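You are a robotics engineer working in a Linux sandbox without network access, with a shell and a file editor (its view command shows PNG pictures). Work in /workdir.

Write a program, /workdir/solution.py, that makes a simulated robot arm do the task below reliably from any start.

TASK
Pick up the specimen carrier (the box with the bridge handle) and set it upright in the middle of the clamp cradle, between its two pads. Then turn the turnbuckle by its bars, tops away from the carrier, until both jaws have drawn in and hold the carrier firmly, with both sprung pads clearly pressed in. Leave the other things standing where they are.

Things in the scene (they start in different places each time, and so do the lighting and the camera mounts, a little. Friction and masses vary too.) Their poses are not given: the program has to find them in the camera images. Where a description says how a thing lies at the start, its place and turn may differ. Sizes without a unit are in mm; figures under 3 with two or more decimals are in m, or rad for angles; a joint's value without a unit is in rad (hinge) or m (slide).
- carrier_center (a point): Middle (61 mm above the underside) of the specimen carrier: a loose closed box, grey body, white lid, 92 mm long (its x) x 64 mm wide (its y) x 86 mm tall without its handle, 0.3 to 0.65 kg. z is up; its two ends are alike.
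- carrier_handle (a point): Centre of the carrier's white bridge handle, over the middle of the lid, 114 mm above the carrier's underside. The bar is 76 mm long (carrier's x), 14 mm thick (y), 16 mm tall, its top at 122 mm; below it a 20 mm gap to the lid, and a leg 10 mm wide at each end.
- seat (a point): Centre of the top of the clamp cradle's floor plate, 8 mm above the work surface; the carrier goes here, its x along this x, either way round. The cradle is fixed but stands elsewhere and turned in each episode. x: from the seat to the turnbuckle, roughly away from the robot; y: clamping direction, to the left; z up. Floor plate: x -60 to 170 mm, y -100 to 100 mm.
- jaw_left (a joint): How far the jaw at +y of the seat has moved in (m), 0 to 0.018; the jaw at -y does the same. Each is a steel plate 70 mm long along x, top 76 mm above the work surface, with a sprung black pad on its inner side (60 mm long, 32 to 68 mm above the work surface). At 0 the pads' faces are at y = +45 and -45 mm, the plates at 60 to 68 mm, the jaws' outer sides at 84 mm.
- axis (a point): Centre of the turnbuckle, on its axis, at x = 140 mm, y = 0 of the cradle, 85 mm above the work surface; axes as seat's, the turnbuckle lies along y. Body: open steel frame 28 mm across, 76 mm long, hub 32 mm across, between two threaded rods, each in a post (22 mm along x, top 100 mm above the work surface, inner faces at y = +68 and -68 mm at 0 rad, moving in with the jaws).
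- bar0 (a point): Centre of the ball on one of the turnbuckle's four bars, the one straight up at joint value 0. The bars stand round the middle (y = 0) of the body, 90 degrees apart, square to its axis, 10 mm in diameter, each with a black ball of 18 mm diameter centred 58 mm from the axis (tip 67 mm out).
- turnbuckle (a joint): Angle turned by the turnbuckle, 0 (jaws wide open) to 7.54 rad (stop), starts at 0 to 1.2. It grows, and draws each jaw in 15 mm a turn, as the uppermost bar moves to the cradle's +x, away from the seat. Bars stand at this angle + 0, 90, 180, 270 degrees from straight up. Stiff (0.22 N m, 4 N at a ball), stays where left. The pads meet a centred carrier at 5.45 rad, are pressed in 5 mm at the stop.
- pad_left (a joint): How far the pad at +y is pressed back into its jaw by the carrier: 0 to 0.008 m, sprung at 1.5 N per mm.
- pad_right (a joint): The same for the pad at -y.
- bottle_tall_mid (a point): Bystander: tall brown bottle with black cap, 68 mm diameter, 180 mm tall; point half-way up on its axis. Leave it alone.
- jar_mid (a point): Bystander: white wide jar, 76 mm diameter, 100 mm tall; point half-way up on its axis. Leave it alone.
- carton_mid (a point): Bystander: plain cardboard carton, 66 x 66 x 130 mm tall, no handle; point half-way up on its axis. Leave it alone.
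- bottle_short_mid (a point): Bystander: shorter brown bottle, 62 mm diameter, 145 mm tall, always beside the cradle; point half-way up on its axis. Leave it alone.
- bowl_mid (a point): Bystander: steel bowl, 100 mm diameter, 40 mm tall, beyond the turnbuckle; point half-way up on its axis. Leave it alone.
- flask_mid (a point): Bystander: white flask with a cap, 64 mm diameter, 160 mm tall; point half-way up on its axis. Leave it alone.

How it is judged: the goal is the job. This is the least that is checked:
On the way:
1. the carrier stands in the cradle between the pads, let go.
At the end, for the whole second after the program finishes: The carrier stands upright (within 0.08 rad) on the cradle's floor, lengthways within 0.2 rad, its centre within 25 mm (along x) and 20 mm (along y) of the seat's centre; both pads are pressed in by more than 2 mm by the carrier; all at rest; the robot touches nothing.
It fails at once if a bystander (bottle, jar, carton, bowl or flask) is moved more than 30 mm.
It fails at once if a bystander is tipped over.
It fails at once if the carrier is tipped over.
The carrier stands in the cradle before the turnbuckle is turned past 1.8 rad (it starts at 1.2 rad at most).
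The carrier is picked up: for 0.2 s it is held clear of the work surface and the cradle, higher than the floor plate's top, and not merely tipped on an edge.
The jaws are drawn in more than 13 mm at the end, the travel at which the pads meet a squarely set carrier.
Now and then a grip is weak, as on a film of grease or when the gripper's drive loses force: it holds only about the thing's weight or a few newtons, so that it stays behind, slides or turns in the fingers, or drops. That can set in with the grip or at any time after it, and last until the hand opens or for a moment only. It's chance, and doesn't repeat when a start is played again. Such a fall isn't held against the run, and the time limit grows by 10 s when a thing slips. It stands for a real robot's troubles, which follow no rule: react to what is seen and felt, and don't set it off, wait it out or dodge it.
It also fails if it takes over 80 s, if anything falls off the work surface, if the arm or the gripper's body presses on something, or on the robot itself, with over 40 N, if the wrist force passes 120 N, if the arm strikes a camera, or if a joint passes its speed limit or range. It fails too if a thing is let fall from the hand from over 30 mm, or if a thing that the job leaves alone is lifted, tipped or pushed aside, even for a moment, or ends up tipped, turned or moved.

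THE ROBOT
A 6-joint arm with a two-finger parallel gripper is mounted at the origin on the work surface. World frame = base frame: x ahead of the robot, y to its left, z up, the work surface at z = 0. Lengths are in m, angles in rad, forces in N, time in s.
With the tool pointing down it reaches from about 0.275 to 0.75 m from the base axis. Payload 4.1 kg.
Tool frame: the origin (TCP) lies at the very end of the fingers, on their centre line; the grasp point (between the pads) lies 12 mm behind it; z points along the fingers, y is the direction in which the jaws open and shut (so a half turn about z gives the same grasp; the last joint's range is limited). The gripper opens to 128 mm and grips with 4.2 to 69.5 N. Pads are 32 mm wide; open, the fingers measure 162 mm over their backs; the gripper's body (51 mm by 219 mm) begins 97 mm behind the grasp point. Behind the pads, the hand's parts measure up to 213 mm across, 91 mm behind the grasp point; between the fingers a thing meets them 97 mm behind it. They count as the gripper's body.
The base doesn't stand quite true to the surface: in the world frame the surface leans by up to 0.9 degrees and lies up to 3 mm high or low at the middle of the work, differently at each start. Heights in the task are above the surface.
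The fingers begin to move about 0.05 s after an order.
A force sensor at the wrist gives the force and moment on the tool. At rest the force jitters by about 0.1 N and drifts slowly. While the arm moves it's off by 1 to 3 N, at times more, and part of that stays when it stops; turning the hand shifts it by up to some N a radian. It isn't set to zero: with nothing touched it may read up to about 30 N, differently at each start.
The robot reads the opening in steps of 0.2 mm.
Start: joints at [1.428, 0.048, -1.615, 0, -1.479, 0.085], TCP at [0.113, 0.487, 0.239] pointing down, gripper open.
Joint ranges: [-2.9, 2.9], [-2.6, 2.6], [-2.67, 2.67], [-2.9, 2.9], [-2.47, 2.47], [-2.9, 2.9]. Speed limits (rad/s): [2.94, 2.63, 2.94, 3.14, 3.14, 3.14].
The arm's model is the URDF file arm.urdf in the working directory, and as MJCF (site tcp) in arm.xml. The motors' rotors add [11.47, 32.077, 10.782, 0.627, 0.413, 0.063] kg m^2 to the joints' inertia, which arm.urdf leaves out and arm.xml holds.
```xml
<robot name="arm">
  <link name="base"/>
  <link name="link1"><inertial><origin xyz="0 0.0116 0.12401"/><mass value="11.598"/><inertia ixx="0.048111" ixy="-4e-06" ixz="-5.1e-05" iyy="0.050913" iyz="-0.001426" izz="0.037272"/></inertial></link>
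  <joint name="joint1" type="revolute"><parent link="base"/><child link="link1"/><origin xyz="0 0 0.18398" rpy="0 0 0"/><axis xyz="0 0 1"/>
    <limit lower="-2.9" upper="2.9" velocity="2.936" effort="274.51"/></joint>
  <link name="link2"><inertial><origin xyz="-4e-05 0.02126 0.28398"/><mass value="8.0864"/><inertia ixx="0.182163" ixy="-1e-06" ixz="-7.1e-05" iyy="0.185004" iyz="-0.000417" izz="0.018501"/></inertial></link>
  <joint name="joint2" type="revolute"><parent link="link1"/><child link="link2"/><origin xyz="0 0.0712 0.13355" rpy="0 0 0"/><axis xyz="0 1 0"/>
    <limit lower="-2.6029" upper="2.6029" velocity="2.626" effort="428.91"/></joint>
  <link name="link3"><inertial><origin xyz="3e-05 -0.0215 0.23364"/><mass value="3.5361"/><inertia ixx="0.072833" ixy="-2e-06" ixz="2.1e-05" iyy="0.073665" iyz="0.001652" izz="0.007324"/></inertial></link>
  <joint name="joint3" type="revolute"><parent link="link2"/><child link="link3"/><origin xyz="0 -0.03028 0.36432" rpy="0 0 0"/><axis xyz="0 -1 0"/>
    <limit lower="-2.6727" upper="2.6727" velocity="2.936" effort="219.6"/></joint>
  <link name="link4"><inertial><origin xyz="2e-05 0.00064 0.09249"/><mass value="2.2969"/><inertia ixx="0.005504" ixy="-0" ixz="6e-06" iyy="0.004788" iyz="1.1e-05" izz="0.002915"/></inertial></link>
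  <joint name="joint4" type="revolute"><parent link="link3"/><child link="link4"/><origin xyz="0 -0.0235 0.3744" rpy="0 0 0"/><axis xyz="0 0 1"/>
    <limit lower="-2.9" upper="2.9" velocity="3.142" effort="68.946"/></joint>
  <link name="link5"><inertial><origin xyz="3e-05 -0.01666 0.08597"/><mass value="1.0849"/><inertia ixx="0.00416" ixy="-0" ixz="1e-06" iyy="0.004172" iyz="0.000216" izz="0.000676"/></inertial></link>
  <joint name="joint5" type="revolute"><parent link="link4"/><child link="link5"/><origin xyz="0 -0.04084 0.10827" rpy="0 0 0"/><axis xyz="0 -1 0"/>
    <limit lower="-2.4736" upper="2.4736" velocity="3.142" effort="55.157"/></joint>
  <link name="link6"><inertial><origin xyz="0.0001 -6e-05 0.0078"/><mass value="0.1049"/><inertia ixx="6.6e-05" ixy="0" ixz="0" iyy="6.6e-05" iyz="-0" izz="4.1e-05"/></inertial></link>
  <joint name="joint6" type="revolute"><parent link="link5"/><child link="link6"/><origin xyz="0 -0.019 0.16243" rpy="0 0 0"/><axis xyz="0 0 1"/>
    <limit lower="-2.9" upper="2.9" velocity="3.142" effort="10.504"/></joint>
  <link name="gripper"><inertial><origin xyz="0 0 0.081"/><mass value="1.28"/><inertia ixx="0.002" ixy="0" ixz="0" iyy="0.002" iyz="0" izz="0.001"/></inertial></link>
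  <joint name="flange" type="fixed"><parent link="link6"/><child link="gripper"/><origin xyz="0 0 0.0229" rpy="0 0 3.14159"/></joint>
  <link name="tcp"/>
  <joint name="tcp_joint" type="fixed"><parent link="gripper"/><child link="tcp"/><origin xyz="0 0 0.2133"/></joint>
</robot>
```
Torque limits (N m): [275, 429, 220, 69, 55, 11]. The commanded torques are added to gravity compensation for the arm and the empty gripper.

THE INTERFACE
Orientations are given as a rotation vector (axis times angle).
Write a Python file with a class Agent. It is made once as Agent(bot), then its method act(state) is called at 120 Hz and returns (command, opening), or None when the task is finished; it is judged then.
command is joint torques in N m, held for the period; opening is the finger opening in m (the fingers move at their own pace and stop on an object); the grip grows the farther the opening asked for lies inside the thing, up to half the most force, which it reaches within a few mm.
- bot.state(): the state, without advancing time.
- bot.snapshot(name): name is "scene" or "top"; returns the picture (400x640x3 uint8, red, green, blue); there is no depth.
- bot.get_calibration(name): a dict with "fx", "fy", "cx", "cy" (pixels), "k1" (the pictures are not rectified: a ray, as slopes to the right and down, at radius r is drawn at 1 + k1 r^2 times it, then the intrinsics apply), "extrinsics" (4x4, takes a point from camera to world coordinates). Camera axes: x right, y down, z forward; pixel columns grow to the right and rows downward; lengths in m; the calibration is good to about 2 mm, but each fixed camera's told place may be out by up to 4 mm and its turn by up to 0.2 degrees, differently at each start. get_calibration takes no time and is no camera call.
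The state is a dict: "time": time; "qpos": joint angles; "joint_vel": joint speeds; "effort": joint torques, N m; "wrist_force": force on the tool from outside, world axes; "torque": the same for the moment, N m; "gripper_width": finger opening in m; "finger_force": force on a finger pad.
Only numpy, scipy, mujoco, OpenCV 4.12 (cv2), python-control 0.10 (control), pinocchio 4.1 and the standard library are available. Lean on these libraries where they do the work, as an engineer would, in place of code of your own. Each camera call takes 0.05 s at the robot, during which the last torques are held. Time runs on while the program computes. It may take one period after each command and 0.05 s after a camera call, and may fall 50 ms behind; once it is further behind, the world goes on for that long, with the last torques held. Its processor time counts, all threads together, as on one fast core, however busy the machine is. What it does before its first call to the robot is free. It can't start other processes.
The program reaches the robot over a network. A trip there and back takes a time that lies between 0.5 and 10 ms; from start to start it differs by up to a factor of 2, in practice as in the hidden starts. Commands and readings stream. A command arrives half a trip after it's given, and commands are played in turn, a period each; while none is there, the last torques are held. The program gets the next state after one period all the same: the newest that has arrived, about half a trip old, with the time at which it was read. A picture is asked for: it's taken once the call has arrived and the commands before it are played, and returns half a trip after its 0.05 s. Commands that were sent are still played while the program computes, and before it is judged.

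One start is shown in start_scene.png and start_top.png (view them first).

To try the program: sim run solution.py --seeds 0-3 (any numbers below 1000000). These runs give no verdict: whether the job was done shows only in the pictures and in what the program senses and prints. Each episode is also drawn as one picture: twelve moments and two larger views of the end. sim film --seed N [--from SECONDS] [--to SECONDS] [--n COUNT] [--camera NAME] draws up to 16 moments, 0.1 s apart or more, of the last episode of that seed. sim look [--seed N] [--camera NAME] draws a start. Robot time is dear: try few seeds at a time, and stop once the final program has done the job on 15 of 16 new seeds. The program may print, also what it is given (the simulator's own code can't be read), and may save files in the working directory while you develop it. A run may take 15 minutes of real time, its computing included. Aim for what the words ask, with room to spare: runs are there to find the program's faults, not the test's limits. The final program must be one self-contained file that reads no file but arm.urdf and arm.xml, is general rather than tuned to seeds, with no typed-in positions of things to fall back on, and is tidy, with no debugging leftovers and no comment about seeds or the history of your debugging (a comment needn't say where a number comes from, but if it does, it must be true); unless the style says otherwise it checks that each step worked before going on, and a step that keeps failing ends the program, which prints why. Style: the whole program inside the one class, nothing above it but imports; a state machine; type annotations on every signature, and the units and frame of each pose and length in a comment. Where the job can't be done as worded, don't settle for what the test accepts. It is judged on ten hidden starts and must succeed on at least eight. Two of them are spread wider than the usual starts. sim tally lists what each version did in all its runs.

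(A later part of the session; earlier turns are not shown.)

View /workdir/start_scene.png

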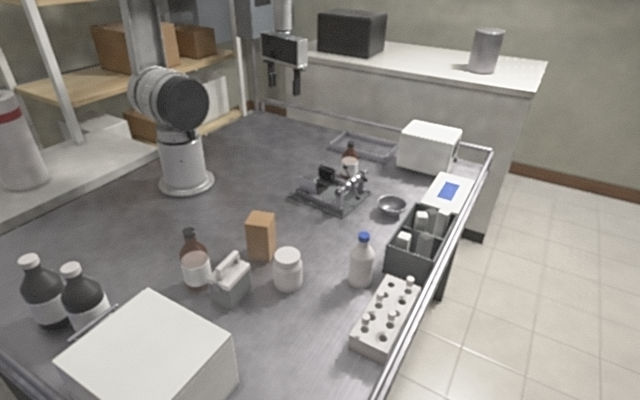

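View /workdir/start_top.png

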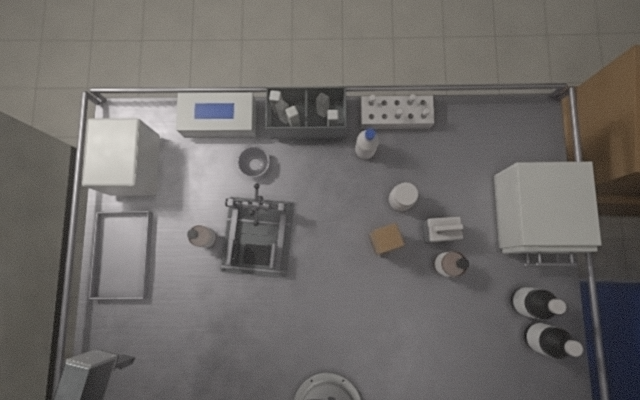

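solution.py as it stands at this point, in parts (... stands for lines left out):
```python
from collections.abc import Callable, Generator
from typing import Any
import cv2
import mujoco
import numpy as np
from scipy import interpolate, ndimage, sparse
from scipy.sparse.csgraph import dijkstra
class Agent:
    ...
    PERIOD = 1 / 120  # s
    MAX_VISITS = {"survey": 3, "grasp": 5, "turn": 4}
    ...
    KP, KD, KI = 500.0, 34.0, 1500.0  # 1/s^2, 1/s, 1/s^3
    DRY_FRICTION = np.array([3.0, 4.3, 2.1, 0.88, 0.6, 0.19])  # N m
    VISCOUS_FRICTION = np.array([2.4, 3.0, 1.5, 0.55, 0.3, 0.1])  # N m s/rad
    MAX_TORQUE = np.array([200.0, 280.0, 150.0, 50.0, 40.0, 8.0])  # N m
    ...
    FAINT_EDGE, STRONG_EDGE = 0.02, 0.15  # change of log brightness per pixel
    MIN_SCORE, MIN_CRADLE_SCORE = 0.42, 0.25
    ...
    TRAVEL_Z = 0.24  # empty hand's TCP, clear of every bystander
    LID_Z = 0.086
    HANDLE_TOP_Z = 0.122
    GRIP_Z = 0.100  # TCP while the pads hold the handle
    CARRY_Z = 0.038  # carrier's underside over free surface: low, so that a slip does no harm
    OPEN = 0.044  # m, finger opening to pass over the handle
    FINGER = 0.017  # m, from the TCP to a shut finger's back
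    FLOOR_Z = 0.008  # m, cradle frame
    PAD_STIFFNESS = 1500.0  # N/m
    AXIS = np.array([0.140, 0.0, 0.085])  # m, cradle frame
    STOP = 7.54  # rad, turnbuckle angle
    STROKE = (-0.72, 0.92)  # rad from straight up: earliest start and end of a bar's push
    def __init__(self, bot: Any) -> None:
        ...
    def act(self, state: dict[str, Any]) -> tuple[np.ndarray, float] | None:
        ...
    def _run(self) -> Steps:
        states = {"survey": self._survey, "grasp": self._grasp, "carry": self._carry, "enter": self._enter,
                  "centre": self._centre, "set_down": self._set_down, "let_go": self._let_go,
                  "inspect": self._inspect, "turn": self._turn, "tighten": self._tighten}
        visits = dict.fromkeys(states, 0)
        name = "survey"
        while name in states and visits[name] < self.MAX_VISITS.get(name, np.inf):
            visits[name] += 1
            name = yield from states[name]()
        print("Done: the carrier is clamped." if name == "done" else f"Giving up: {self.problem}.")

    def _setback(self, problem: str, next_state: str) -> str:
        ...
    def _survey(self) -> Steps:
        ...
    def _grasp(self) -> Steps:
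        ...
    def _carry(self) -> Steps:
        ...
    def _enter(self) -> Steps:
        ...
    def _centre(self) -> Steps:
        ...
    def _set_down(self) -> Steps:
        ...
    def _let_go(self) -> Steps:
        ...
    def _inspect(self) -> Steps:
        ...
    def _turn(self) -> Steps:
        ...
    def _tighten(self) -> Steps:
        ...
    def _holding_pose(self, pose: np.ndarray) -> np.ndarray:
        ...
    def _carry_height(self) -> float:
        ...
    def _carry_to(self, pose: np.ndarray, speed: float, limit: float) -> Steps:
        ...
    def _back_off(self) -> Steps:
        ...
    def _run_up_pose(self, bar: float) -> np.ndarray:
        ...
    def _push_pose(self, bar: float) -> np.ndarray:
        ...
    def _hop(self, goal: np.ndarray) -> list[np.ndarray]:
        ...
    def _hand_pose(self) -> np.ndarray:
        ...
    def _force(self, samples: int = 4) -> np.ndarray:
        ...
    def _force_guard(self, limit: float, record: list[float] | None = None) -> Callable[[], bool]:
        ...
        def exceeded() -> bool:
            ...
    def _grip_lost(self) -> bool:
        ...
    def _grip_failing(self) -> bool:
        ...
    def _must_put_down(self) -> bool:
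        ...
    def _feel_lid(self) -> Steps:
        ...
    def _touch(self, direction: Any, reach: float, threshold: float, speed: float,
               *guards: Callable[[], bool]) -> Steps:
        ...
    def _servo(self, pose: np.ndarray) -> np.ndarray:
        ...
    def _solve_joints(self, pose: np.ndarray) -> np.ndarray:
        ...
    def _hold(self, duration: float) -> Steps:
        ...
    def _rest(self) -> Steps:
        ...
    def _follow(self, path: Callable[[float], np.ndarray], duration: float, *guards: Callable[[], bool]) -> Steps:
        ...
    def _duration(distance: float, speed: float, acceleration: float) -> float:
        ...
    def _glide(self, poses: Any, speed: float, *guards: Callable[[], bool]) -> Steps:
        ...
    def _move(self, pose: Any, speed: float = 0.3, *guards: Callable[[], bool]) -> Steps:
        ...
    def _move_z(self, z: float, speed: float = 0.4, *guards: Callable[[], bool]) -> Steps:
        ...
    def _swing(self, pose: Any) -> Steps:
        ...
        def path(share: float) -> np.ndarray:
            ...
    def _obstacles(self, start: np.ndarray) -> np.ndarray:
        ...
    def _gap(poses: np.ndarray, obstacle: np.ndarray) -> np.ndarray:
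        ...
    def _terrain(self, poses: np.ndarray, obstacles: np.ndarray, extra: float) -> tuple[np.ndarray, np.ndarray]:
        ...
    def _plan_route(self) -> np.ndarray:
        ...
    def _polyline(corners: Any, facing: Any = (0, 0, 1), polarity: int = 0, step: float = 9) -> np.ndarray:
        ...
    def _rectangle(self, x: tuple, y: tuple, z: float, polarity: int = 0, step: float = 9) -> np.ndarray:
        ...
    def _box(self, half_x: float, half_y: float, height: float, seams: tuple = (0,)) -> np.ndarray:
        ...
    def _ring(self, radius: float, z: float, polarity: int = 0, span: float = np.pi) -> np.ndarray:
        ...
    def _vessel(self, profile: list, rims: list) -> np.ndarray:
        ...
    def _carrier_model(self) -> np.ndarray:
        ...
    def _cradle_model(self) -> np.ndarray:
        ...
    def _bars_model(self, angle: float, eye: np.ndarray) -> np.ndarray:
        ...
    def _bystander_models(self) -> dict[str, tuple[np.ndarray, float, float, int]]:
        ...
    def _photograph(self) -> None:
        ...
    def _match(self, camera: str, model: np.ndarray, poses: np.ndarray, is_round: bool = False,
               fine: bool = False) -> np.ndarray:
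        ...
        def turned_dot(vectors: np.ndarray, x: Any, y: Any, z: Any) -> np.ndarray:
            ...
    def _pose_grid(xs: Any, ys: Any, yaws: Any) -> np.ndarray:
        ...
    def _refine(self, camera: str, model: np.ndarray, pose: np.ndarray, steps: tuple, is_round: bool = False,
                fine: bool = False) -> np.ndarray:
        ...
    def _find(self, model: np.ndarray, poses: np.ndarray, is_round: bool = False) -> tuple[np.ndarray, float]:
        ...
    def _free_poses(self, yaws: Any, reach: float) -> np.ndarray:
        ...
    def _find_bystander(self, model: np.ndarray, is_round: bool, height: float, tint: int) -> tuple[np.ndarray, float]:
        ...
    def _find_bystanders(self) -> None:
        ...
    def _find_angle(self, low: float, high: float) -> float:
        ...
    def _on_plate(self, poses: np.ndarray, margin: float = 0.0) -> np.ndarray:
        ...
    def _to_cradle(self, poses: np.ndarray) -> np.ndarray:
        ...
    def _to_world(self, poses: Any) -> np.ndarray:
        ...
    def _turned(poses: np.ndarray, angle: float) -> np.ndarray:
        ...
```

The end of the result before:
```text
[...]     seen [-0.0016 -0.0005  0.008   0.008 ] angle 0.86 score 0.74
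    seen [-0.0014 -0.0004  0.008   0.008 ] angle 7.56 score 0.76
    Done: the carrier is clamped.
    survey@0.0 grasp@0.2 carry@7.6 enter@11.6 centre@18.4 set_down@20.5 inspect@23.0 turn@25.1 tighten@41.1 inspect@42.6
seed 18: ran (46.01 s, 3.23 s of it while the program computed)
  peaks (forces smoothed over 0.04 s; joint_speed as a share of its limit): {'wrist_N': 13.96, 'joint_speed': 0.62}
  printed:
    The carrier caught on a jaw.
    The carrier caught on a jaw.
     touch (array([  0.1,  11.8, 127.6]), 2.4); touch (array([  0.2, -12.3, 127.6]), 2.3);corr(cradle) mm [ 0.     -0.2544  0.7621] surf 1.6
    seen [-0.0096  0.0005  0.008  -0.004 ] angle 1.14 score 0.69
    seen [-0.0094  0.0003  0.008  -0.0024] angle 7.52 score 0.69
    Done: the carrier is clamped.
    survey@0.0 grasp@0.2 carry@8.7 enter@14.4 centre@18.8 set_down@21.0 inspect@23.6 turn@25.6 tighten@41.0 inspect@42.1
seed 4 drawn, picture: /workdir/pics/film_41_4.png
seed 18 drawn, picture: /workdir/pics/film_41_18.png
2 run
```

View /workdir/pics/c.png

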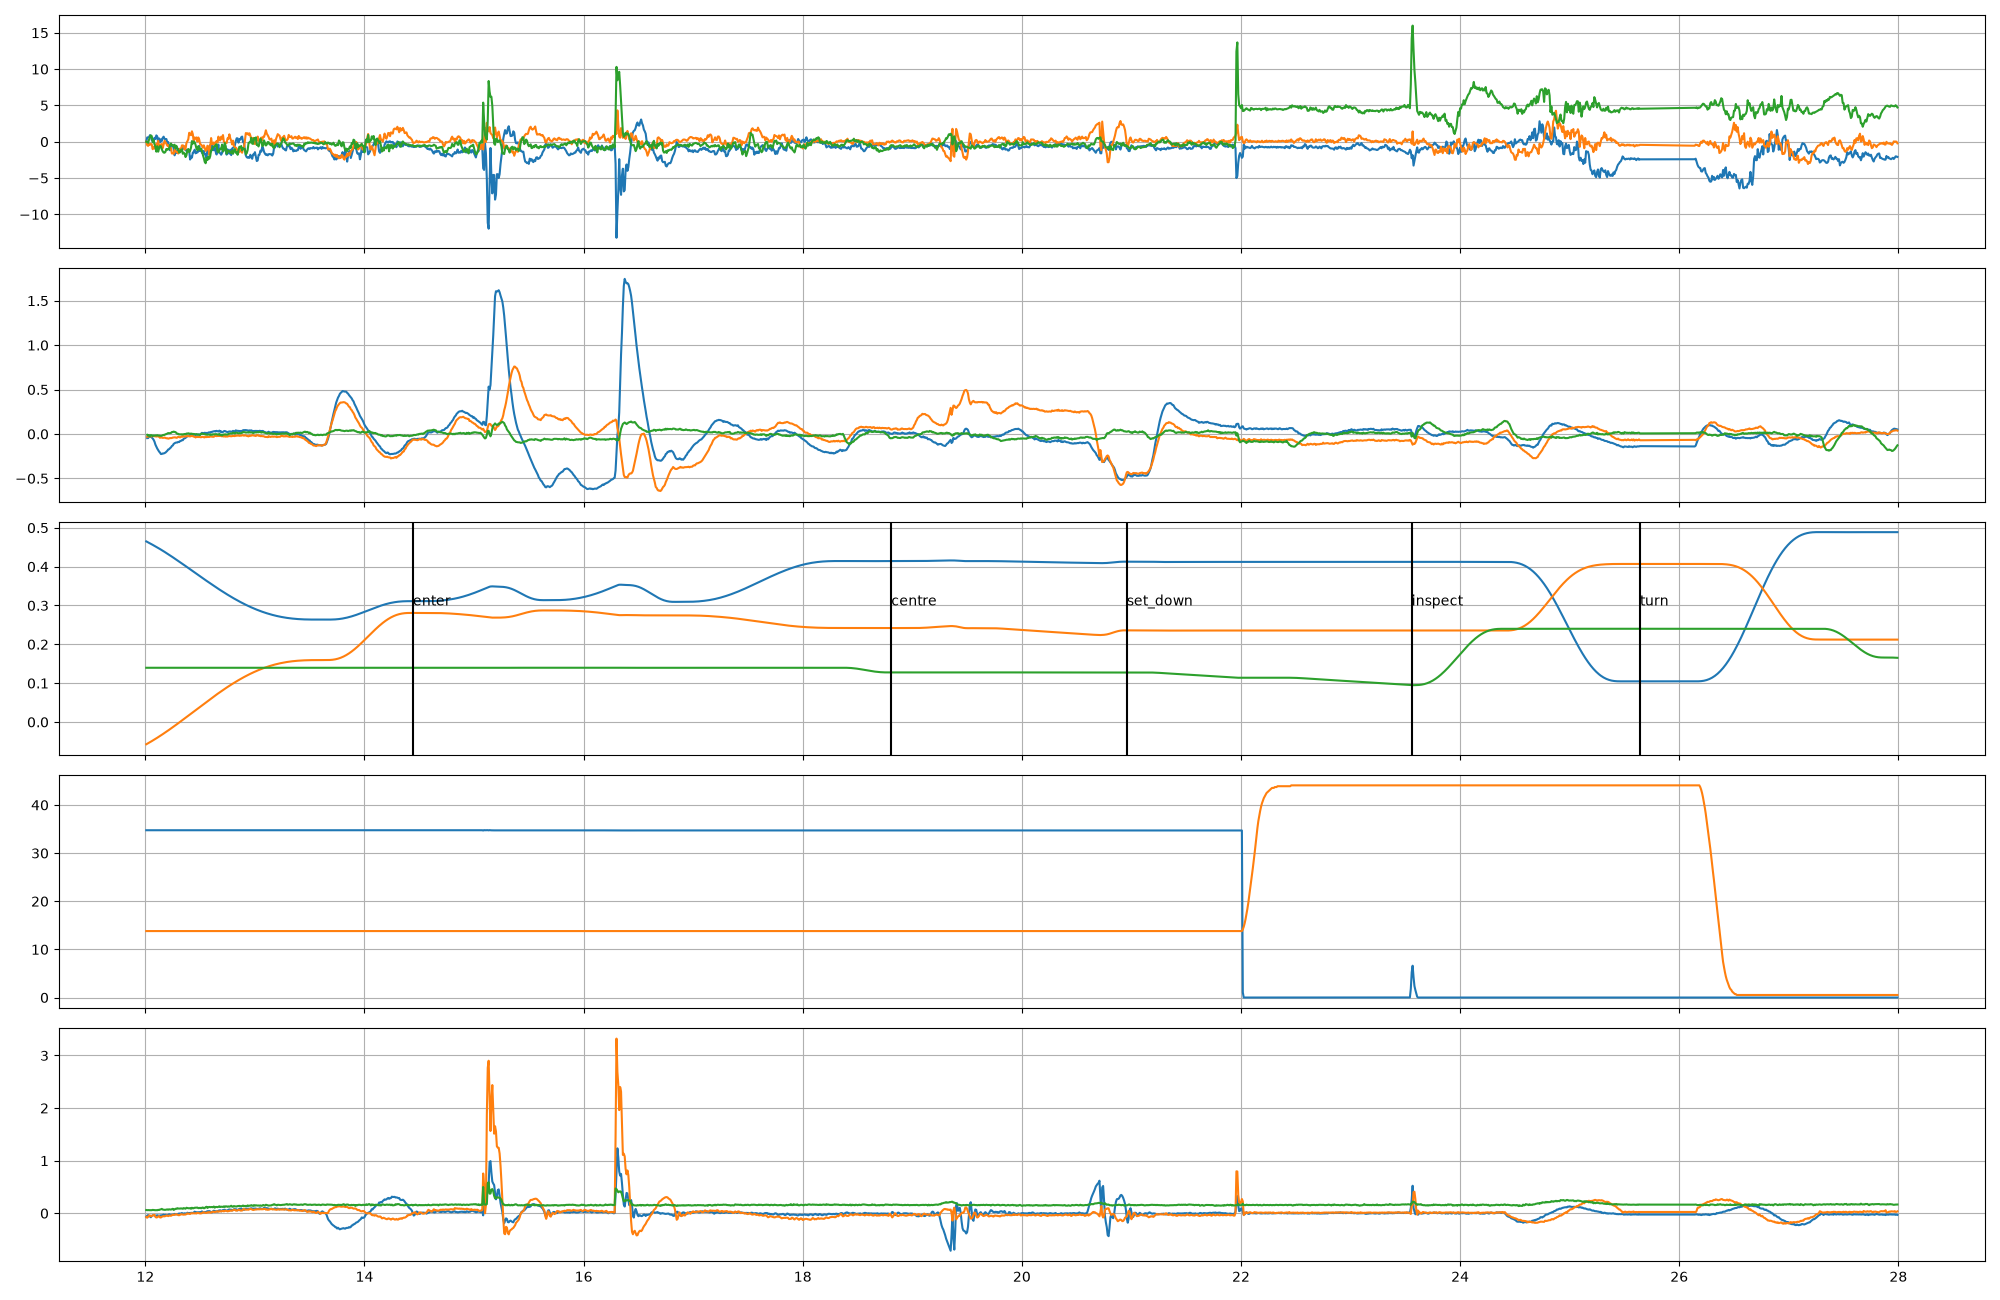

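```bash
cd /workdir; python - <<'E'
s=open('solution.py').read()
a='''        print("Done: the carrier is clamped." if name == "done" else f"Giving up: {self.problem}.")
'''
assert a in s
s=s.replace(a,'''        if name == "done":
            x, y = 1000 * self._to_cradle(self.carrier)[:2]  # mm, cradle frame
            print(f"Done: carrier clamped at ({x:.0f}, {y:.0f}) mm from the seat, turnbuckle at {self.angle:.2f} rad.")
        else:
            print(f"Giving up: {self.problem}.")
''')
open('solution.py','w').write(s)
import ast
for n in ast.walk(ast.parse(s)):
    if isinstance(n,ast.FunctionDef):
        assert n.returns and all(x.annotation or x.arg=='self' for x in n.args.args),n.name
        if s.count(n.name)<2:print('unused',n.name)
E
sed -n 1,345p solution.py; sim run solution.py --seeds 1000-1007 | tee final1.txt
```

```text
unused __init__
from collections.abc import Callable, Generator
from typing import Any

import cv2
import mujoco
import numpy as np
from scipy import interpolate, ndimage, sparse
from scipy.sparse.csgraph import dijkstra


class Agent:
    """Sets the specimen carrier in the clamp cradle and screws the clamp shut.

    States: survey -> grasp -> carry -> enter -> centre -> set_down -> inspect -> turn -> tighten -> inspect.
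    A step that goes wrong leads through let_go or straight to inspect, which looks again and
    picks the step to resume. Each state is a generator that yields one torque per period and
    returns the next state's name.

    A pose is (x, y, z, yaw) in m and rad. A thing's pose is that of the middle of its underside;
    the hand's is that of the TCP, fingers down, opening along the pose's y. The cradle frame
    has the seat's axes and its origin on the work surface below the seat. Unless a comment says
    otherwise, lengths are in m, angles in rad, forces in N, and poses in the world frame.
    """

    Steps = Generator[np.ndarray, None, Any]

    PERIOD = 1 / 120  # s
    MAX_VISITS = {"survey": 3, "grasp": 5, "turn": 4}

    # Joint servo; the friction was measured on the arm.
    KP, KD, KI = 500.0, 34.0, 1500.0  # 1/s^2, 1/s, 1/s^3
    DRY_FRICTION = np.array([3.0, 4.3, 2.1, 0.88, 0.6, 0.19])  # N m
    VISCOUS_FRICTION = np.array([2.4, 3.0, 1.5, 0.55, 0.3, 0.1])  # N m s/rad
    MAX_TORQUE = np.array([200.0, 280.0, 150.0, 50.0, 40.0, 8.0])  # N m

    # Vision
    FAINT_EDGE, STRONG_EDGE = 0.02, 0.15  # change of log brightness per pixel
    MIN_SCORE, MIN_CRADLE_SCORE = 0.42, 0.25

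    # Heights in m above the surface that the carrier stands on
    TRAVEL_Z = 0.24  # empty hand's TCP, clear of every bystander
    LID_Z = 0.086
    HANDLE_TOP_Z = 0.122
    GRIP_Z = 0.100  # TCP while the pads hold the handle
    CARRY_Z = 0.038  # carrier's underside over free surface: low, so that a slip does no harm

    OPEN = 0.044  # m, finger opening to pass over the handle
    FINGER = 0.017  # m, from the TCP to a shut finger's back
    FLOOR_Z = 0.008  # m, cradle frame
    PAD_STIFFNESS = 1500.0  # N/m
    AXIS = np.array([0.140, 0.0, 0.085])  # m, cradle frame
    STOP = 7.54  # rad, turnbuckle angle
    STROKE = (-0.72, 0.92)  # rad from straight up: earliest start and end of a bar's push

    def __init__(self, bot: Any) -> None:
        cv2.setNumThreads(1)
        self.bot = bot
        self.model = mujoco.MjModel.from_xml_path("arm.xml")
        self.model.opt.gravity[:] = 0
        self.model.opt.disableflags |= mujoco.mjtDisableBit.mjDSBL_CONSTRAINT
        self.data = mujoco.MjData(self.model)

        self.views: dict[str, dict[str, np.ndarray]] = {}
        self.cradle: np.ndarray | None = None  # pose as seen, world
        self.carrier = np.zeros(4)  # pose as last seen or held, world
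        self.bystanders: list[tuple[str, np.ndarray, float, float]] = []  # name, pose (world), radius, height (m)
        self.all_seen = False
        self.correction = np.zeros(4)  # cradle's pose as felt minus as seen, world
        self.surface_z = 0.0  # m, world: work surface under the carrier, as felt
        self.route = np.zeros((0, 4))  # carrier poses, cradle frame
        self.angle = 0.0  # rad, turnbuckle
        self.placed = False
        self.stalled = False

        self.state = bot.state()
        self.forces = np.tile(self.state["wrist_force"], (12, 1))  # N, world, newest last
        self.joint_targets = np.tile(self.state["qpos"], (3, 1))  # rad: last, present and next period
        self.error_sum = np.zeros(6)  # rad s
        self.target = self._hand_pose()  # commanded hand pose, world
        self.joint_targets[:] = self._solve_joints(self.target)
        self.opening = self.OPEN  # m
        self.problem = ""
        self.steps = self._run()

    def act(self, state: dict[str, Any]) -> tuple[np.ndarray, float] | None:
        self.state = state
        self.forces = np.vstack([self.forces[1:], state["wrist_force"]])
        torque = next(self.steps, None)
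        return None if torque is None else (torque, self.opening)

    # ------------------------------------------------------------------ state machine

    def _run(self) -> Steps:
        states = {"survey": self._survey, "grasp": self._grasp, "carry": self._carry, "enter": self._enter,
                  "centre": self._centre, "set_down": self._set_down, "let_go": self._let_go,
                  "inspect": self._inspect, "turn": self._turn, "tighten": self._tighten}
        visits = dict.fromkeys(states, 0)
        name = "survey"
        while name in states and visits[name] < self.MAX_VISITS.get(name, np.inf):
            visits[name] += 1
            name = yield from states[name]()
        if name == "done":
            x, y = 1000 * self._to_cradle(self.carrier)[:2]  # mm, cradle frame
            print(f"Done: carrier clamped at ({x:.0f}, {y:.0f}) mm from the seat, turnbuckle at {self.angle:.2f} rad.")
        else:
            print(f"Giving up: {self.problem}.")

    def _setback(self, problem: str, next_state: str) -> str:
        """Reports a step that did not work and passes on the state to go to."""
        self.problem = problem
        print(f"{self.state['time']:.1f} s: {problem}")
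        return next_state

    def _survey(self) -> Steps:
        """Finds the cradle, the bystanders, the carrier and the turnbuckle's angle."""
        yield from self._rest()
        self._photograph()
        self.cradle, self.bystanders = None, []
        self.cradle, score = self._find(self._cradle_model(), self._free_poses(np.arange(-0.9, 0.9, 0.07), 0.65))
        if score < self.MIN_CRADLE_SCORE:
            return self._setback("the cradle is not to be seen", "survey")
        self._find_bystanders()
        self.carrier, score = self._find(self._carrier_model(), self._free_poses(np.arange(20) * np.pi / 20, 0.78))
        if score < self.MIN_SCORE:
            return self._setback("the carrier is not to be seen", "survey")
        self.angle = self._find_angle(-0.1, 1.32)
        return "grasp"

    def _grasp(self) -> Steps:
        """Plans the route, feels for the lid's height and grips the handle."""
        self.placed = False
        self.route = self._plan_route()
        x, y, _, yaw = self._holding_pose(self.route[0])  # m and rad, world
        self.opening = self.OPEN
        yield from self._swing([x, y, self.TRAVEL_Z, yaw])
        yield from self._move_z(self.HANDLE_TOP_Z + 0.018)
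        if (yield from self._move_z(self.LID_Z + 0.016, 0.08, self._force_guard(8.0))):
            return self._setback("the fingers were stopped above the lid", "inspect")
        ground_z = yield from self._feel_lid()
        if ground_z is None:
            return self._setback("the carrier's lid was not felt", "inspect")
        self.surface_z = ground_z - self.FLOOR_Z * self._on_plate(self.carrier)
        yield from self._move_z(ground_z + self.GRIP_Z)
        self.opening = 0.0
        yield from self._hold(0.55)
        if self._grip_failing():
            return self._setback("no firm grip on the handle", "let_go")
        return "carry"

    def _carry(self) -> Steps:
        """Lifts the carrier and takes it along the route, up to the last leg."""
        for pose in self.route[1:-1]:
            if (yield from self._carry_to(pose, 0.3, 12.0)):
                problem = "the grip gave way" if self._grip_failing() else "the carrier met something"
                return self._setback(problem, "let_go")
        return "enter"

    def _enter(self) -> Steps:
        """Brings the carrier in between the pads; if it catches on one, tries again a little to either side."""
        seat = self.route[-1]  # carrier pose, cradle frame
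        outside = np.array([*self.route[-2, :2], seat[2], self.route[-2, 3]])  # carrier pose, cradle frame
        hover = np.array([0, 0, self.FLOOR_Z + 0.018, 0])  # carrier pose, cradle frame
        level_speed, down_speed = (0.3, 0.1) if seat[2] > self.CARRY_Z else (0.14, 0.05)  # m/s
        for shift in np.outer((0, 0.007, -0.007), (0, 1, 0, 0)):  # m, cradle frame
            stopped = ((yield from self._carry_to(outside + shift, 0.2, np.inf))
                       or (yield from self._carry_to(seat + shift, level_speed, 3.0 + 25 * level_speed))
                       or (yield from self._move(self._holding_pose(hover + shift), down_speed,
                                                 self._must_put_down, self._force_guard(7.0))))
            if not stopped:
                return "centre"
            if self._must_put_down():
                return self._setback("the grip gave way", "let_go")
            if self._carry_height() < self.CARRY_Z - 0.001:
                return self._setback("the carrier met the floor plate early", "let_go")
            print("The carrier caught on a jaw.")
        return self._setback("the carrier does not go in between the pads", "failed")

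    def _centre(self) -> Steps:
        """Touches each pad with the hanging carrier and moves it midway between them."""
        start = self.target.copy()  # hand pose, world
        left = self._turned(np.array([0, 1, 0, 0]), self.cradle[3])
        play = 2 * (0.045 - 0.032 - 0.015 * self.angle / (2 * np.pi))  # m, expected between carrier and pads
        for threshold in (2.2, 3.0):  # N
            contacts = []  # m, cradle frame y of the TCP as the carrier meets each pad
            for side in (1, -1):
                yield from self._move(start)
                felt = yield from self._touch(side * left[:3], 0.026, threshold, 0.02, self._grip_failing)
                if felt is None:
                    return self._setback("the grip gave way" if self._grip_failing() else "no pad was felt", "let_go")
                pose, force = felt
                contacts.append(self._to_cradle(pose)[1] - side * force / self.PAD_STIFFNESS)
            if abs(contacts[0] - contacts[1] - play) < 0.005:
                self.correction = left * np.mean(contacts)
                yield from self._move(self._to_world([0, 0, start[2], 0]) + self.correction)
                return "set_down"
        yield from self._move(start)
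        return self._setback("the pads were not felt the expected distance apart", "let_go")

    def _set_down(self) -> Steps:
        """Lowers the carrier onto the floor plate, lets go, and feels the lid for the cradle's height."""
        if (yield from self._touch((0, 0, -1), 0.038, 3.0, 0.018, self._grip_lost)) is None:
            return self._setback("the carrier was not felt to land on the floor plate", "let_go")
        self.opening = self.OPEN
        yield from self._hold(0.3)
        self.carrier = self.target * (1, 1, 0, 1)
        ground_z = yield from self._feel_lid()
        if ground_z is None:
            return self._setback("the seated carrier's lid was not felt", "inspect")
        self.correction[2] = ground_z - self.FLOOR_Z
        self.placed = True
        return "inspect"

    def _let_go(self) -> Steps:
        """Puts the carrier down where it is, if it is still in the hand, and opens the fingers."""
        if not self._grip_lost() and self._carry_height() > 0.001:
            depth = self.target[2] - self.surface_z - self.LID_Z  # m
            yield from self._touch((0, 0, -1), depth, 3.0, 0.025, self._grip_lost)
        self.opening = self.OPEN
        yield from self._hold(0.4)
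        self.carrier = self.target * (1, 1, 0, 1)
        return "inspect"

    def _inspect(self) -> Steps:
        """Moves the arm out of view, looks at carrier and turnbuckle, and decides what is left to do."""
        yield from self._move_z(max(self.TRAVEL_Z, self.target[2]))
        bearing = max(np.arctan2(pose[1], pose[0]) for pose in (self.carrier, self.cradle)) + 0.8
        yield from self._swing([0.42 * np.cos(bearing), 0.42 * np.sin(bearing), self.TRAVEL_Z, bearing])
        yield from self._rest()
        for spread in (0.04, 0.15):  # m, around the last known place
            self._photograph()
            shifts = np.arange(-spread, spread, 0.004)
            poses = self.carrier + self._pose_grid(shifts, shifts, np.arange(24) * np.pi / 24)
            poses[:, 2] = self.FLOOR_Z * self._on_plate(poses)
            pose, score = self._find(self._carrier_model(), poses)
            if score > self.MIN_SCORE:
                break
        else:
            return self._setback("the carrier is not to be seen standing upright", "failed")
        self.carrier = pose
        self.angle = self._find_angle(self.angle - np.pi / 4, self.angle + np.pi / 4)
        x, y, _, yaw = self._to_cradle(pose)  # m and rad, cradle frame
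        if not self.placed:
            return "grasp"
        if abs(x) > 0.016 or abs(y) > 0.006 or abs(np.sin(yaw)) > 0.1:
            return self._setback("the carrier stands askew or off the seat", "grasp" if self.angle < 1.5 else "failed")
        past_stop = (self.angle - self.STOP + np.pi / 4) % (np.pi / 2) - np.pi / 4  # rad; the bars look alike
        return "done" if self.stalled and abs(past_stop) < 0.12 and self.angle > self.STOP - 2 else "turn"

    def _turn(self) -> Steps:
        """Pushes one bar after another over the top with a shut finger's back, until the stop is near."""
        first, last = self.STROKE
        bar = (self.angle - first) % (np.pi / 2) + first  # rad from straight up
        x, y, z, yaw = self._run_up_pose(bar)  # m and rad, world
        self.opening = 0.0
        self.stalled = False
        yield from self._swing([x, y, self.TRAVEL_Z, yaw])
        yield from self._move_z(self.correction[2] + self.AXIS[2] + 0.080)
        blocked = yield from self._move_z(z, 0.1, self._force_guard(9.0))
        while not blocked:
            upright = self.angle - bar  # rad, turnbuckle angle with this bar straight up
            end = min(last, self.STOP - upright - 0.2)  # rad from straight up
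            if end < bar + 0.02:
                return "tighten"
            yield from self._hold(0.1)
            arc = [self.target] + [self._push_pose(a) for a in np.linspace(bar, end, 2 + int((end - bar) / 0.15))]
            loads: list[float] = []  # N
            if (yield from self._glide(arc, 0.11, self._force_guard(24.0, loads))):
                ball_x = self._to_cradle(self._hand_pose())[0] - self.AXIS[0] + self.FINGER + 0.009  # m from the axis
                self.angle = upright + np.arcsin(np.clip(ball_x / 0.058, -1, 1))
                self.stalled = True
                yield from self._back_off()
                return self._setback("the turnbuckle stalled early", "inspect")
            if end < last:
                return "tighten"
            if last - bar > 0.5 and np.median(loads[len(loads) // 2:]) < 1.5:
                return self._setback("no bar was felt during a push", "inspect")
            self.angle, bar = upright + last, last - np.pi / 2
            blocked = yield from self._glide(self._hop(self._run_up_pose(bar)), 0.25, self._force_guard(18.0))
        return self._setback("the fingers were stopped on the way to a bar", "inspect")

    def _tighten(self) -> Steps:
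        """Eases the last bar against the turnbuckle's stop."""
        uphill = self._turned(np.array([0.8, 0.0, 0.6]), self.cradle[3])  # world: steeper than the ball rises
        felt = yield from self._touch(uphill, 0.040, 10.0, 0.02)
        self.stalled = felt is not None
        self.angle = self.STOP if self.stalled else self.STOP + 0.3 - np.pi / 2
        yield from self._back_off()
        return "inspect" if self.stalled else self._setback("the turnbuckle's stop was not felt", "inspect")

    # ------------------------------------------------------------------ carrying and pushing

    def _holding_pose(self, pose: np.ndarray) -> np.ndarray:
        """The hand pose (world) that holds the carrier at a pose (cradle frame)."""
        return self._to_world(pose) + (*self.correction[:2], self.surface_z + self.GRIP_Z, 0)

    def _carry_height(self) -> float:
        """The held carrier's height (m) above the work surface."""
        return self.target[2] - self.surface_z - self.GRIP_Z

    def _carry_to(self, pose: np.ndarray, speed: float, limit: float) -> Steps:
        """Takes the carrier up or down, then level at up to speed (m/s), to a pose (cradle frame).

        Returns whether a failing grip or a force over limit (N) stopped it.
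        """
        goal = self._holding_pose(pose)
        limit += 8.0 * abs(goal[3] - self.target[3])  # turning the hand shifts the force reading
        return ((yield from self._move_z(goal[2], 0.25, self._must_put_down))
                or (yield from self._move(goal, speed, self._must_put_down, self._force_guard(limit))))

    def _back_off(self) -> Steps:
        """Takes the finger off the bar it has been pushing."""
        yield from self._move(self.target - self._turned(np.array([0.012, 0, 0, 0]), self.cradle[3]))

    def _run_up_pose(self, bar: float) -> np.ndarray:
        """The hand pose (world) from which to push a bar at the given angle (rad from straight up)."""
        offset = np.array([-0.010, 0, -0.007 if bar < 0 else 0, 0])  # m, cradle frame
        return self._push_pose(bar) + self._turned(offset, self.cradle[3])

    def _push_pose(self, bar: float) -> np.ndarray:
        """The hand pose (world) at which a finger's back meets a bar at the given angle (rad from straight up).

        The finger climbs faster than a rising ball, so that friction helps it over the top and cannot lock it.
        """
        overlap = np.interp(bar, (self.STROKE[0], 0, self.STROKE[1]), (0.020, 0.008, 0.004))  # m below ball centre
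        tip_z = 0.058 * np.cos(bar) - overlap  # m above the axis
        face_x = 0.058 * np.sin(bar) - 0.009  # m beyond the axis, touching the ball
        if bar > 0:
            face_x = min(face_x, tip_z * np.tan(bar) - 0.005 / np.cos(bar))  # the tip's edge meets the rod first
        return self._to_world([*(self.AXIS + (face_x - self.FINGER, 0, tip_z)), np.pi / 2]) + self.correction

    def _hop(self, goal: np.ndarray) -> list[np.ndarray]:
        """Hand poses (world) from the end of a push, over the next ball, down to the goal pose (world)."""
        via = np.array([(0.006, 0.052), (-0.010, 0.070), (-0.050, 0.072), (-0.069, 0.061)])  # x, z: m from the axis
        local = [(self.AXIS[0] + x, 0, self.AXIS[2] + z, np.pi / 2) for x, z in via]
        return [self.target, *(self._to_world(local) + self.correction), goal]

    # ------------------------------------------------------------------ sensing

    def _hand_pose(self) -> np.ndarray:
        """The measured hand pose (world)."""
        self.data.qpos[:] = self.state["qpos"]
        mujoco.mj_kinematics(self.model, self.data)
        rotation = self.data.site_xmat[0].reshape(3, 3)
        return np.append(self.data.site_xpos[0], np.arctan2(rotation[1, 0], rotation[0, 0]))

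seed 1000: ran (45.51 s, 2.69 s of it while the program computed)
  peaks (forces smoothed over 0.04 s; joint_speed as a share of its limit): {'wrist_N': 13.78, 'joint_speed': 0.64}
  printed:
    Done: carrier clamped at (0, 0) mm from the seat, turnbuckle at 7.56 rad.
seed 1001: ran (43.06 s, 2.25 s of it while the program computed)
  peaks (forces smoothed over 0.04 s; joint_speed as a share of its limit): {'wrist_N': 13.1, 'joint_speed': 0.64}
  printed:
    Done: carrier clamped at (3, -1) mm from the seat, turnbuckle at 7.56 rad.
seed 1002: ran (43.57 s, 2.38 s of it while the program computed)
  peaks (forces smoothed over 0.04 s; joint_speed as a share of its limit): {'wrist_N': 13.86, 'joint_speed': 0.65}
  printed:
    Done: carrier clamped at (-3, 0) mm from the seat, turnbuckle at 7.52 rad.
seed 1003: ran (41.38 s, 2.83 s of it while the program computed)
  peaks (forces smoothed over 0.04 s; joint_speed as a share of its limit): {'wrist_N': 13.18, 'joint_speed': 0.64}
  printed:
    Done: carrier clamped at (1, 0) mm from the seat, turnbuckle at 7.52 rad.
seed 1004: ran (43.34 s, 2.15 s of it while the program computed)
  peaks (forces smoothed over 0.04 s; joint_speed as a share of its limit): {'wrist_N': 13.12, 'joint_speed': 0.65}
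  printed:
    Done: carrier clamped at (0, -1) mm from the seat, turnbuckle at 7.52 rad.
seed 1005: ran (44.38 s, 3.52 s of it while the program computed)
  peaks (forces smoothed over 0.04 s; joint_speed as a share of its limit): {'wrist_N': 13.23, 'joint_speed': 0.65}
  printed:
    Done: carrier clamped at (-2, -1) mm from the seat, turnbuckle at 7.52 rad.
seed 1006: ran (45.48 s, 2.28 s of it while the program computed)
  peaks (forces smoothed over 0.04 s; joint_speed as a share of its limit): {'wrist_N': 13.49, 'joint_speed': 0.62}
  printed:
    Done: carrier clamped at (-0, -1) mm from the seat, turnbuckle at 7.52 rad.
seed 1007: ran (45.33 s, 2.66 s of it while the program computed)
  peaks (forces smoothed over 0.04 s; joint_speed as a share of its limit): {'wrist_N': 13.08, 'joint_speed': 0.65}
  printed:
    Done: carrier clamped at (-0, 1) mm from the seat, turnbuckle at 7.56 rad.
seed 1000 drawn, picture: /workdir/pics/film_49_1000.png
seed 1001 drawn, picture: /workdir/pics/film_49_1001.png
seed 1002 drawn, picture: /workdir/pics/film_49_1002.png
seed 1003 drawn, picture: /workdir/pics/film_49_1003.png
seed 1004 drawn, picture: /workdir/pics/film_49_1004.png
seed 1005 drawn, picture: /workdir/pics/film_49_1005.png
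seed 1006 drawn, picture: /workdir/pics/film_49_1006.png
seed 1007 drawn, picture: /workdir/pics/film_49_1007.png
8 run
```

```bash
cd /workdir; sim run solution.py --seeds 1008-1015 | tee final2.txt; sim tally solution.py; sim look --seed 1000 --camera top; python -c "
import cv2,glob
for f in sorted(glob.glob('pics/look_*'))+['pics/film_49_1000.png']:print(f,cv2.imread(f).shape)"
```

```text
seed 1008: ran (43.2 s, 2.21 s of it while the program computed)
  peaks (forces smoothed over 0.04 s; joint_speed as a share of its limit): {'wrist_N': 13.18, 'joint_speed': 0.64}
  printed:
    Done: carrier clamped at (1, -0) mm from the seat, turnbuckle at 7.52 rad.
seed 1009: ran (41.89 s, 3.08 s of it while the program computed)
  peaks (forces smoothed over 0.04 s; joint_speed as a share of its limit): {'wrist_N': 13.48, 'joint_speed': 0.64}
  printed:
    Done: carrier clamped at (-5, -1) mm from the seat, turnbuckle at 7.56 rad.
seed 1010: ran (44.33 s, 2.74 s of it while the program computed)
  peaks (forces smoothed over 0.04 s; joint_speed as a share of its limit): {'wrist_N': 13.41, 'joint_speed': 0.64}
  printed:
    Done: carrier clamped at (-2, -1) mm from the seat, turnbuckle at 7.56 rad.
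seed 1011: ran (43.9 s, 3.66 s of it while the program computed)
  peaks (forces smoothed over 0.04 s; joint_speed as a share of its limit): {'wrist_N': 12.78, 'joint_speed': 0.62}
  printed:
    Done: carrier clamped at (6, -2) mm from the seat, turnbuckle at 7.49 rad.
seed 1012: ran (44.73 s, 2.72 s of it while the program computed)
  peaks (forces smoothed over 0.04 s; joint_speed as a share of its limit): {'wrist_N': 13.32, 'joint_speed': 0.64}
  printed:
    Done: carrier clamped at (-2, 0) mm from the seat, turnbuckle at 7.56 rad.
seed 1013: ran (44.03 s, 2.23 s of it while the program computed)
  peaks (forces smoothed over 0.04 s; joint_speed as a share of its limit): {'wrist_N': 12.82, 'joint_speed': 0.64}
  printed:
    Done: carrier clamped at (2, -1) mm from the seat, turnbuckle at 7.56 rad.
seed 1014: ran (42.04 s, 2.42 s of it while the program computed)
  peaks (forces smoothed over 0.04 s; joint_speed as a share of its limit): {'wrist_N': 13.53, 'joint_speed': 0.64}
  printed:
    Done: carrier clamped at (-2, -1) mm from the seat, turnbuckle at 7.56 rad.
seed 1015: ran (44.52 s, 2.32 s of it while the program computed)
  peaks (forces smoothed over 0.04 s; joint_speed as a share of its limit): {'wrist_N': 13.53, 'joint_speed': 0.62}
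  printed:
    Done: carrier clamped at (-3, -2) mm from the seat, turnbuckle at 7.49 rad.
seed 1008 drawn, picture: /workdir/pics/film_57_1008.png
seed 1009 drawn, picture: /workdir/pics/film_57_1009.png
seed 1010 drawn, picture: /workdir/pics/film_57_1010.png
seed 1011 drawn, picture: /workdir/pics/film_57_1011.png
seed 1012 drawn, picture: /workdir/pics/film_57_1012.png
seed 1013 drawn, picture: /workdir/pics/film_57_1013.png
seed 1014 drawn, picture: /workdir/pics/film_57_1014.png
seed 1015 drawn, picture: /workdir/pics/film_57_1015.png
8 run
version 1, dev/grab.py: 2 runs, on seeds 0-1; peak wrist force 0 N, highest fall 0 mm, largest shift of a thing to be left alone 0 mm
version 2, dev/grab.py: 22 runs, on seeds 2-23; peak wrist force 0 N, highest fall 0 mm, largest shift of a thing to be left alone 0 mm
version 3, dev/sysid.py: 1 runs, on seeds 0; peak wrist force 2 N, highest fall 0 mm, largest shift of a thing to be left alone 0 mm
version 4, dev/logged.py: 1 runs, on seeds 0; peak wrist force 19 N, highest fall 0 mm, largest shift of a thing to be left alone 0 mm
version 5, dev/logged.py: 1 runs, on seeds 4; peak wrist force 25 N, highest fall 0 mm, largest shift of a thing to be left alone 0 mm
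version 6, dev/logged.py: 3 runs, on seeds 11-13; peak wrist force 14 N, highest fall 0 mm, largest shift of a thing to be left alone 0 mm
version 7, dev/logged.py: 5 runs, on seeds 7,15-16,18,20; peak wrist force 14 N, highest fall 0 mm, largest shift of a thing to be left alone 0 mm
version 8, dev/logged.py: 4 runs, on seeds 1-3,5; peak wrist force 14 N, highest fall 20 mm, largest shift of a thing to be left alone 0 mm
version 9, dev/logged.py: 2 runs, on seeds 4,18; peak wrist force 20 N, highest fall 0 mm, largest shift of a thing to be left alone 0 mm
version 10, solution.py as it stands: 16 runs, on seeds 1000-1015; peak wrist force 14 N, highest fall 0 mm, largest shift of a thing to be left alone 0 mm
picture: /workdir/pics/look_3.png
pics/look_1.png (400, 640, 3)
pics/look_3.png (400, 640, 3)
pics/film_49_1000.png (1125, 1200, 3)
```

```bash
cd /workdir; python - <<'E'
import cv2,glob,numpy as np
I=[cv2.resize(cv2.imread(glob.glob(f'pics/film_*_{s}.png')[0])[800:1020,130:510],None,fx=1.3,fy=1.3,interpolation=cv2.INTER_CUBIC) for s in range(1000,1016)]
cv2.imwrite('pics/a.png',np.vstack([np.hstack(I[i:i+4]) for i in range(0,16,4)]))
E
sim tally solution.py | tail -1; grep -niE "dbg|debug|seed|pickle|lambda" solution.py
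```

View /workdir/pics/a.png

```text
version 10, solution.py as it stands: 16 runs, on seeds 1000-1015; peak wrist force 14 N, highest fall 0 mm, largest shift of a thing to be left alone 0 mm
```

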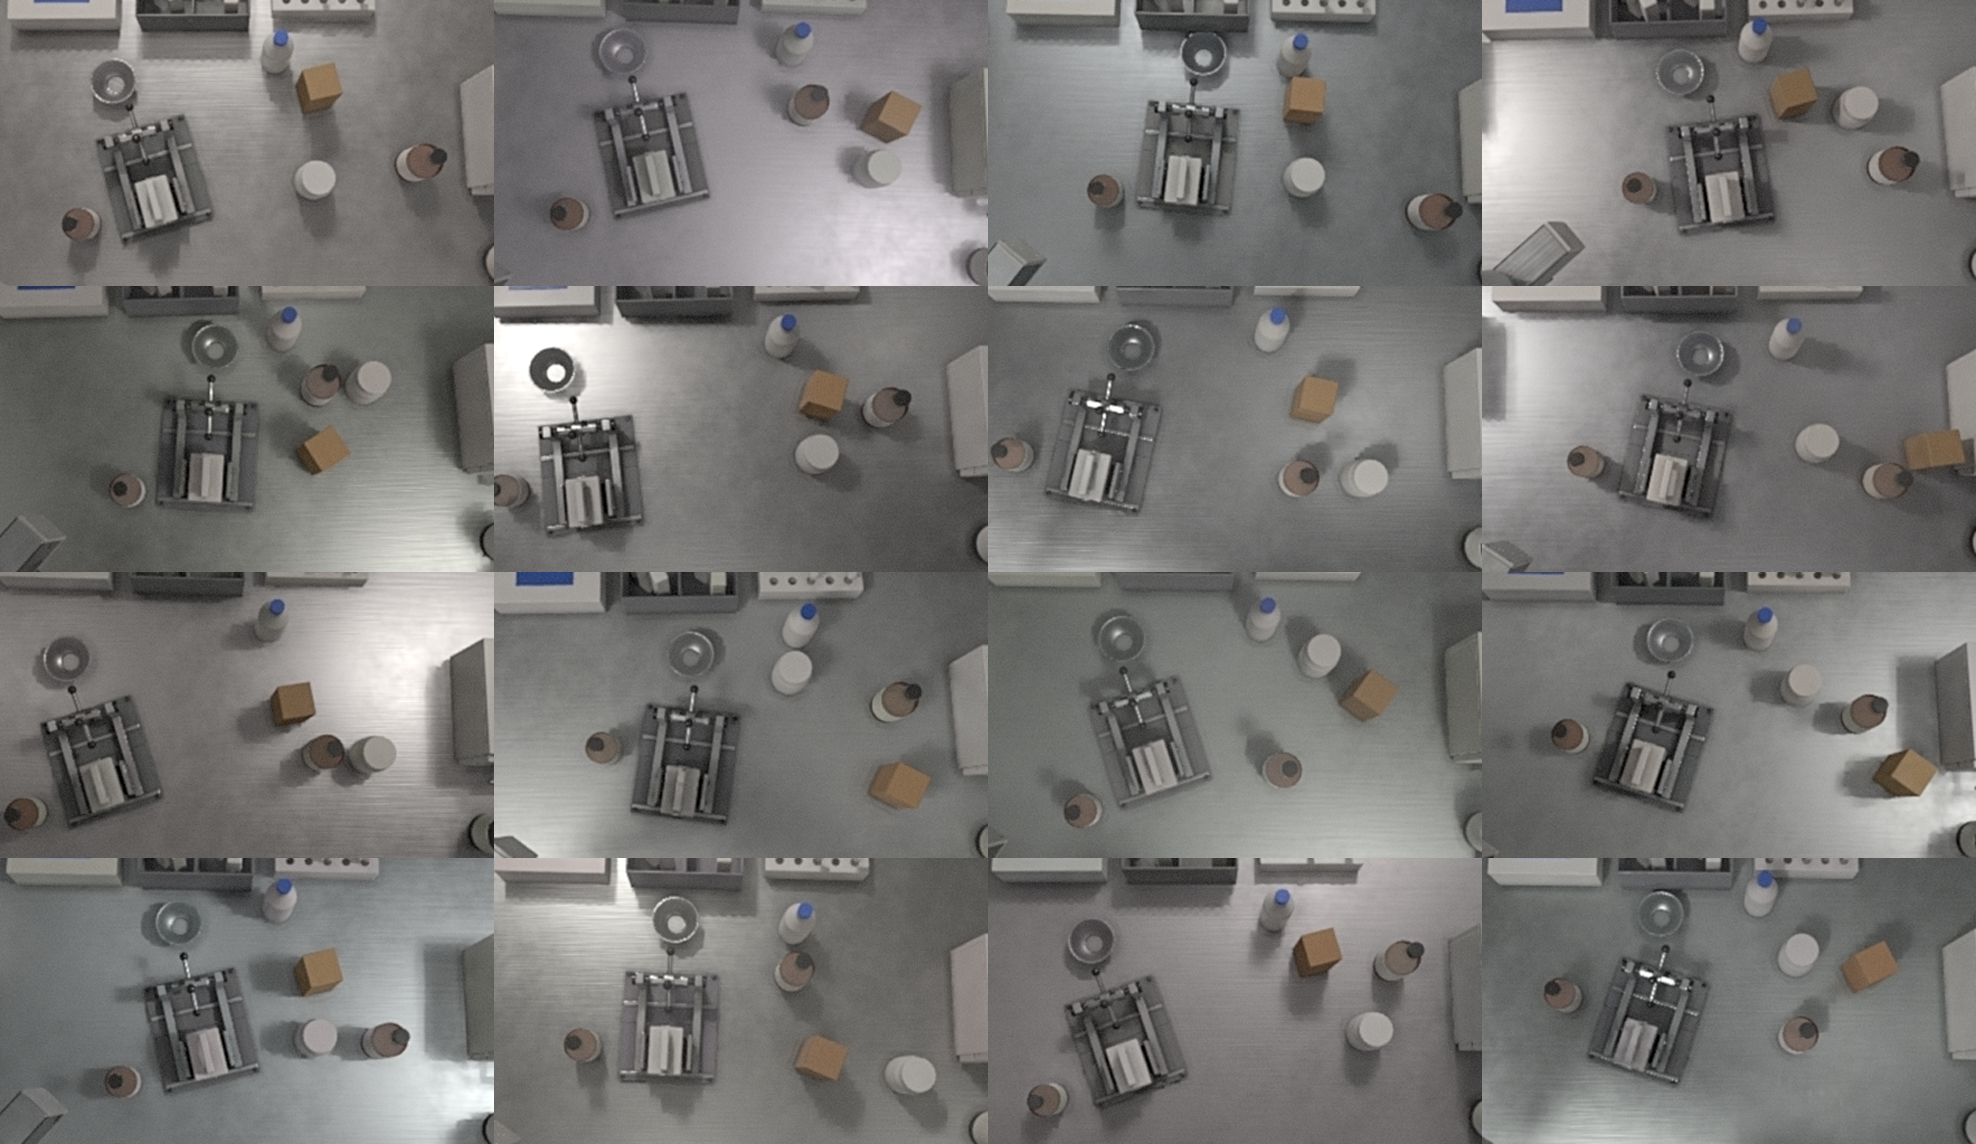

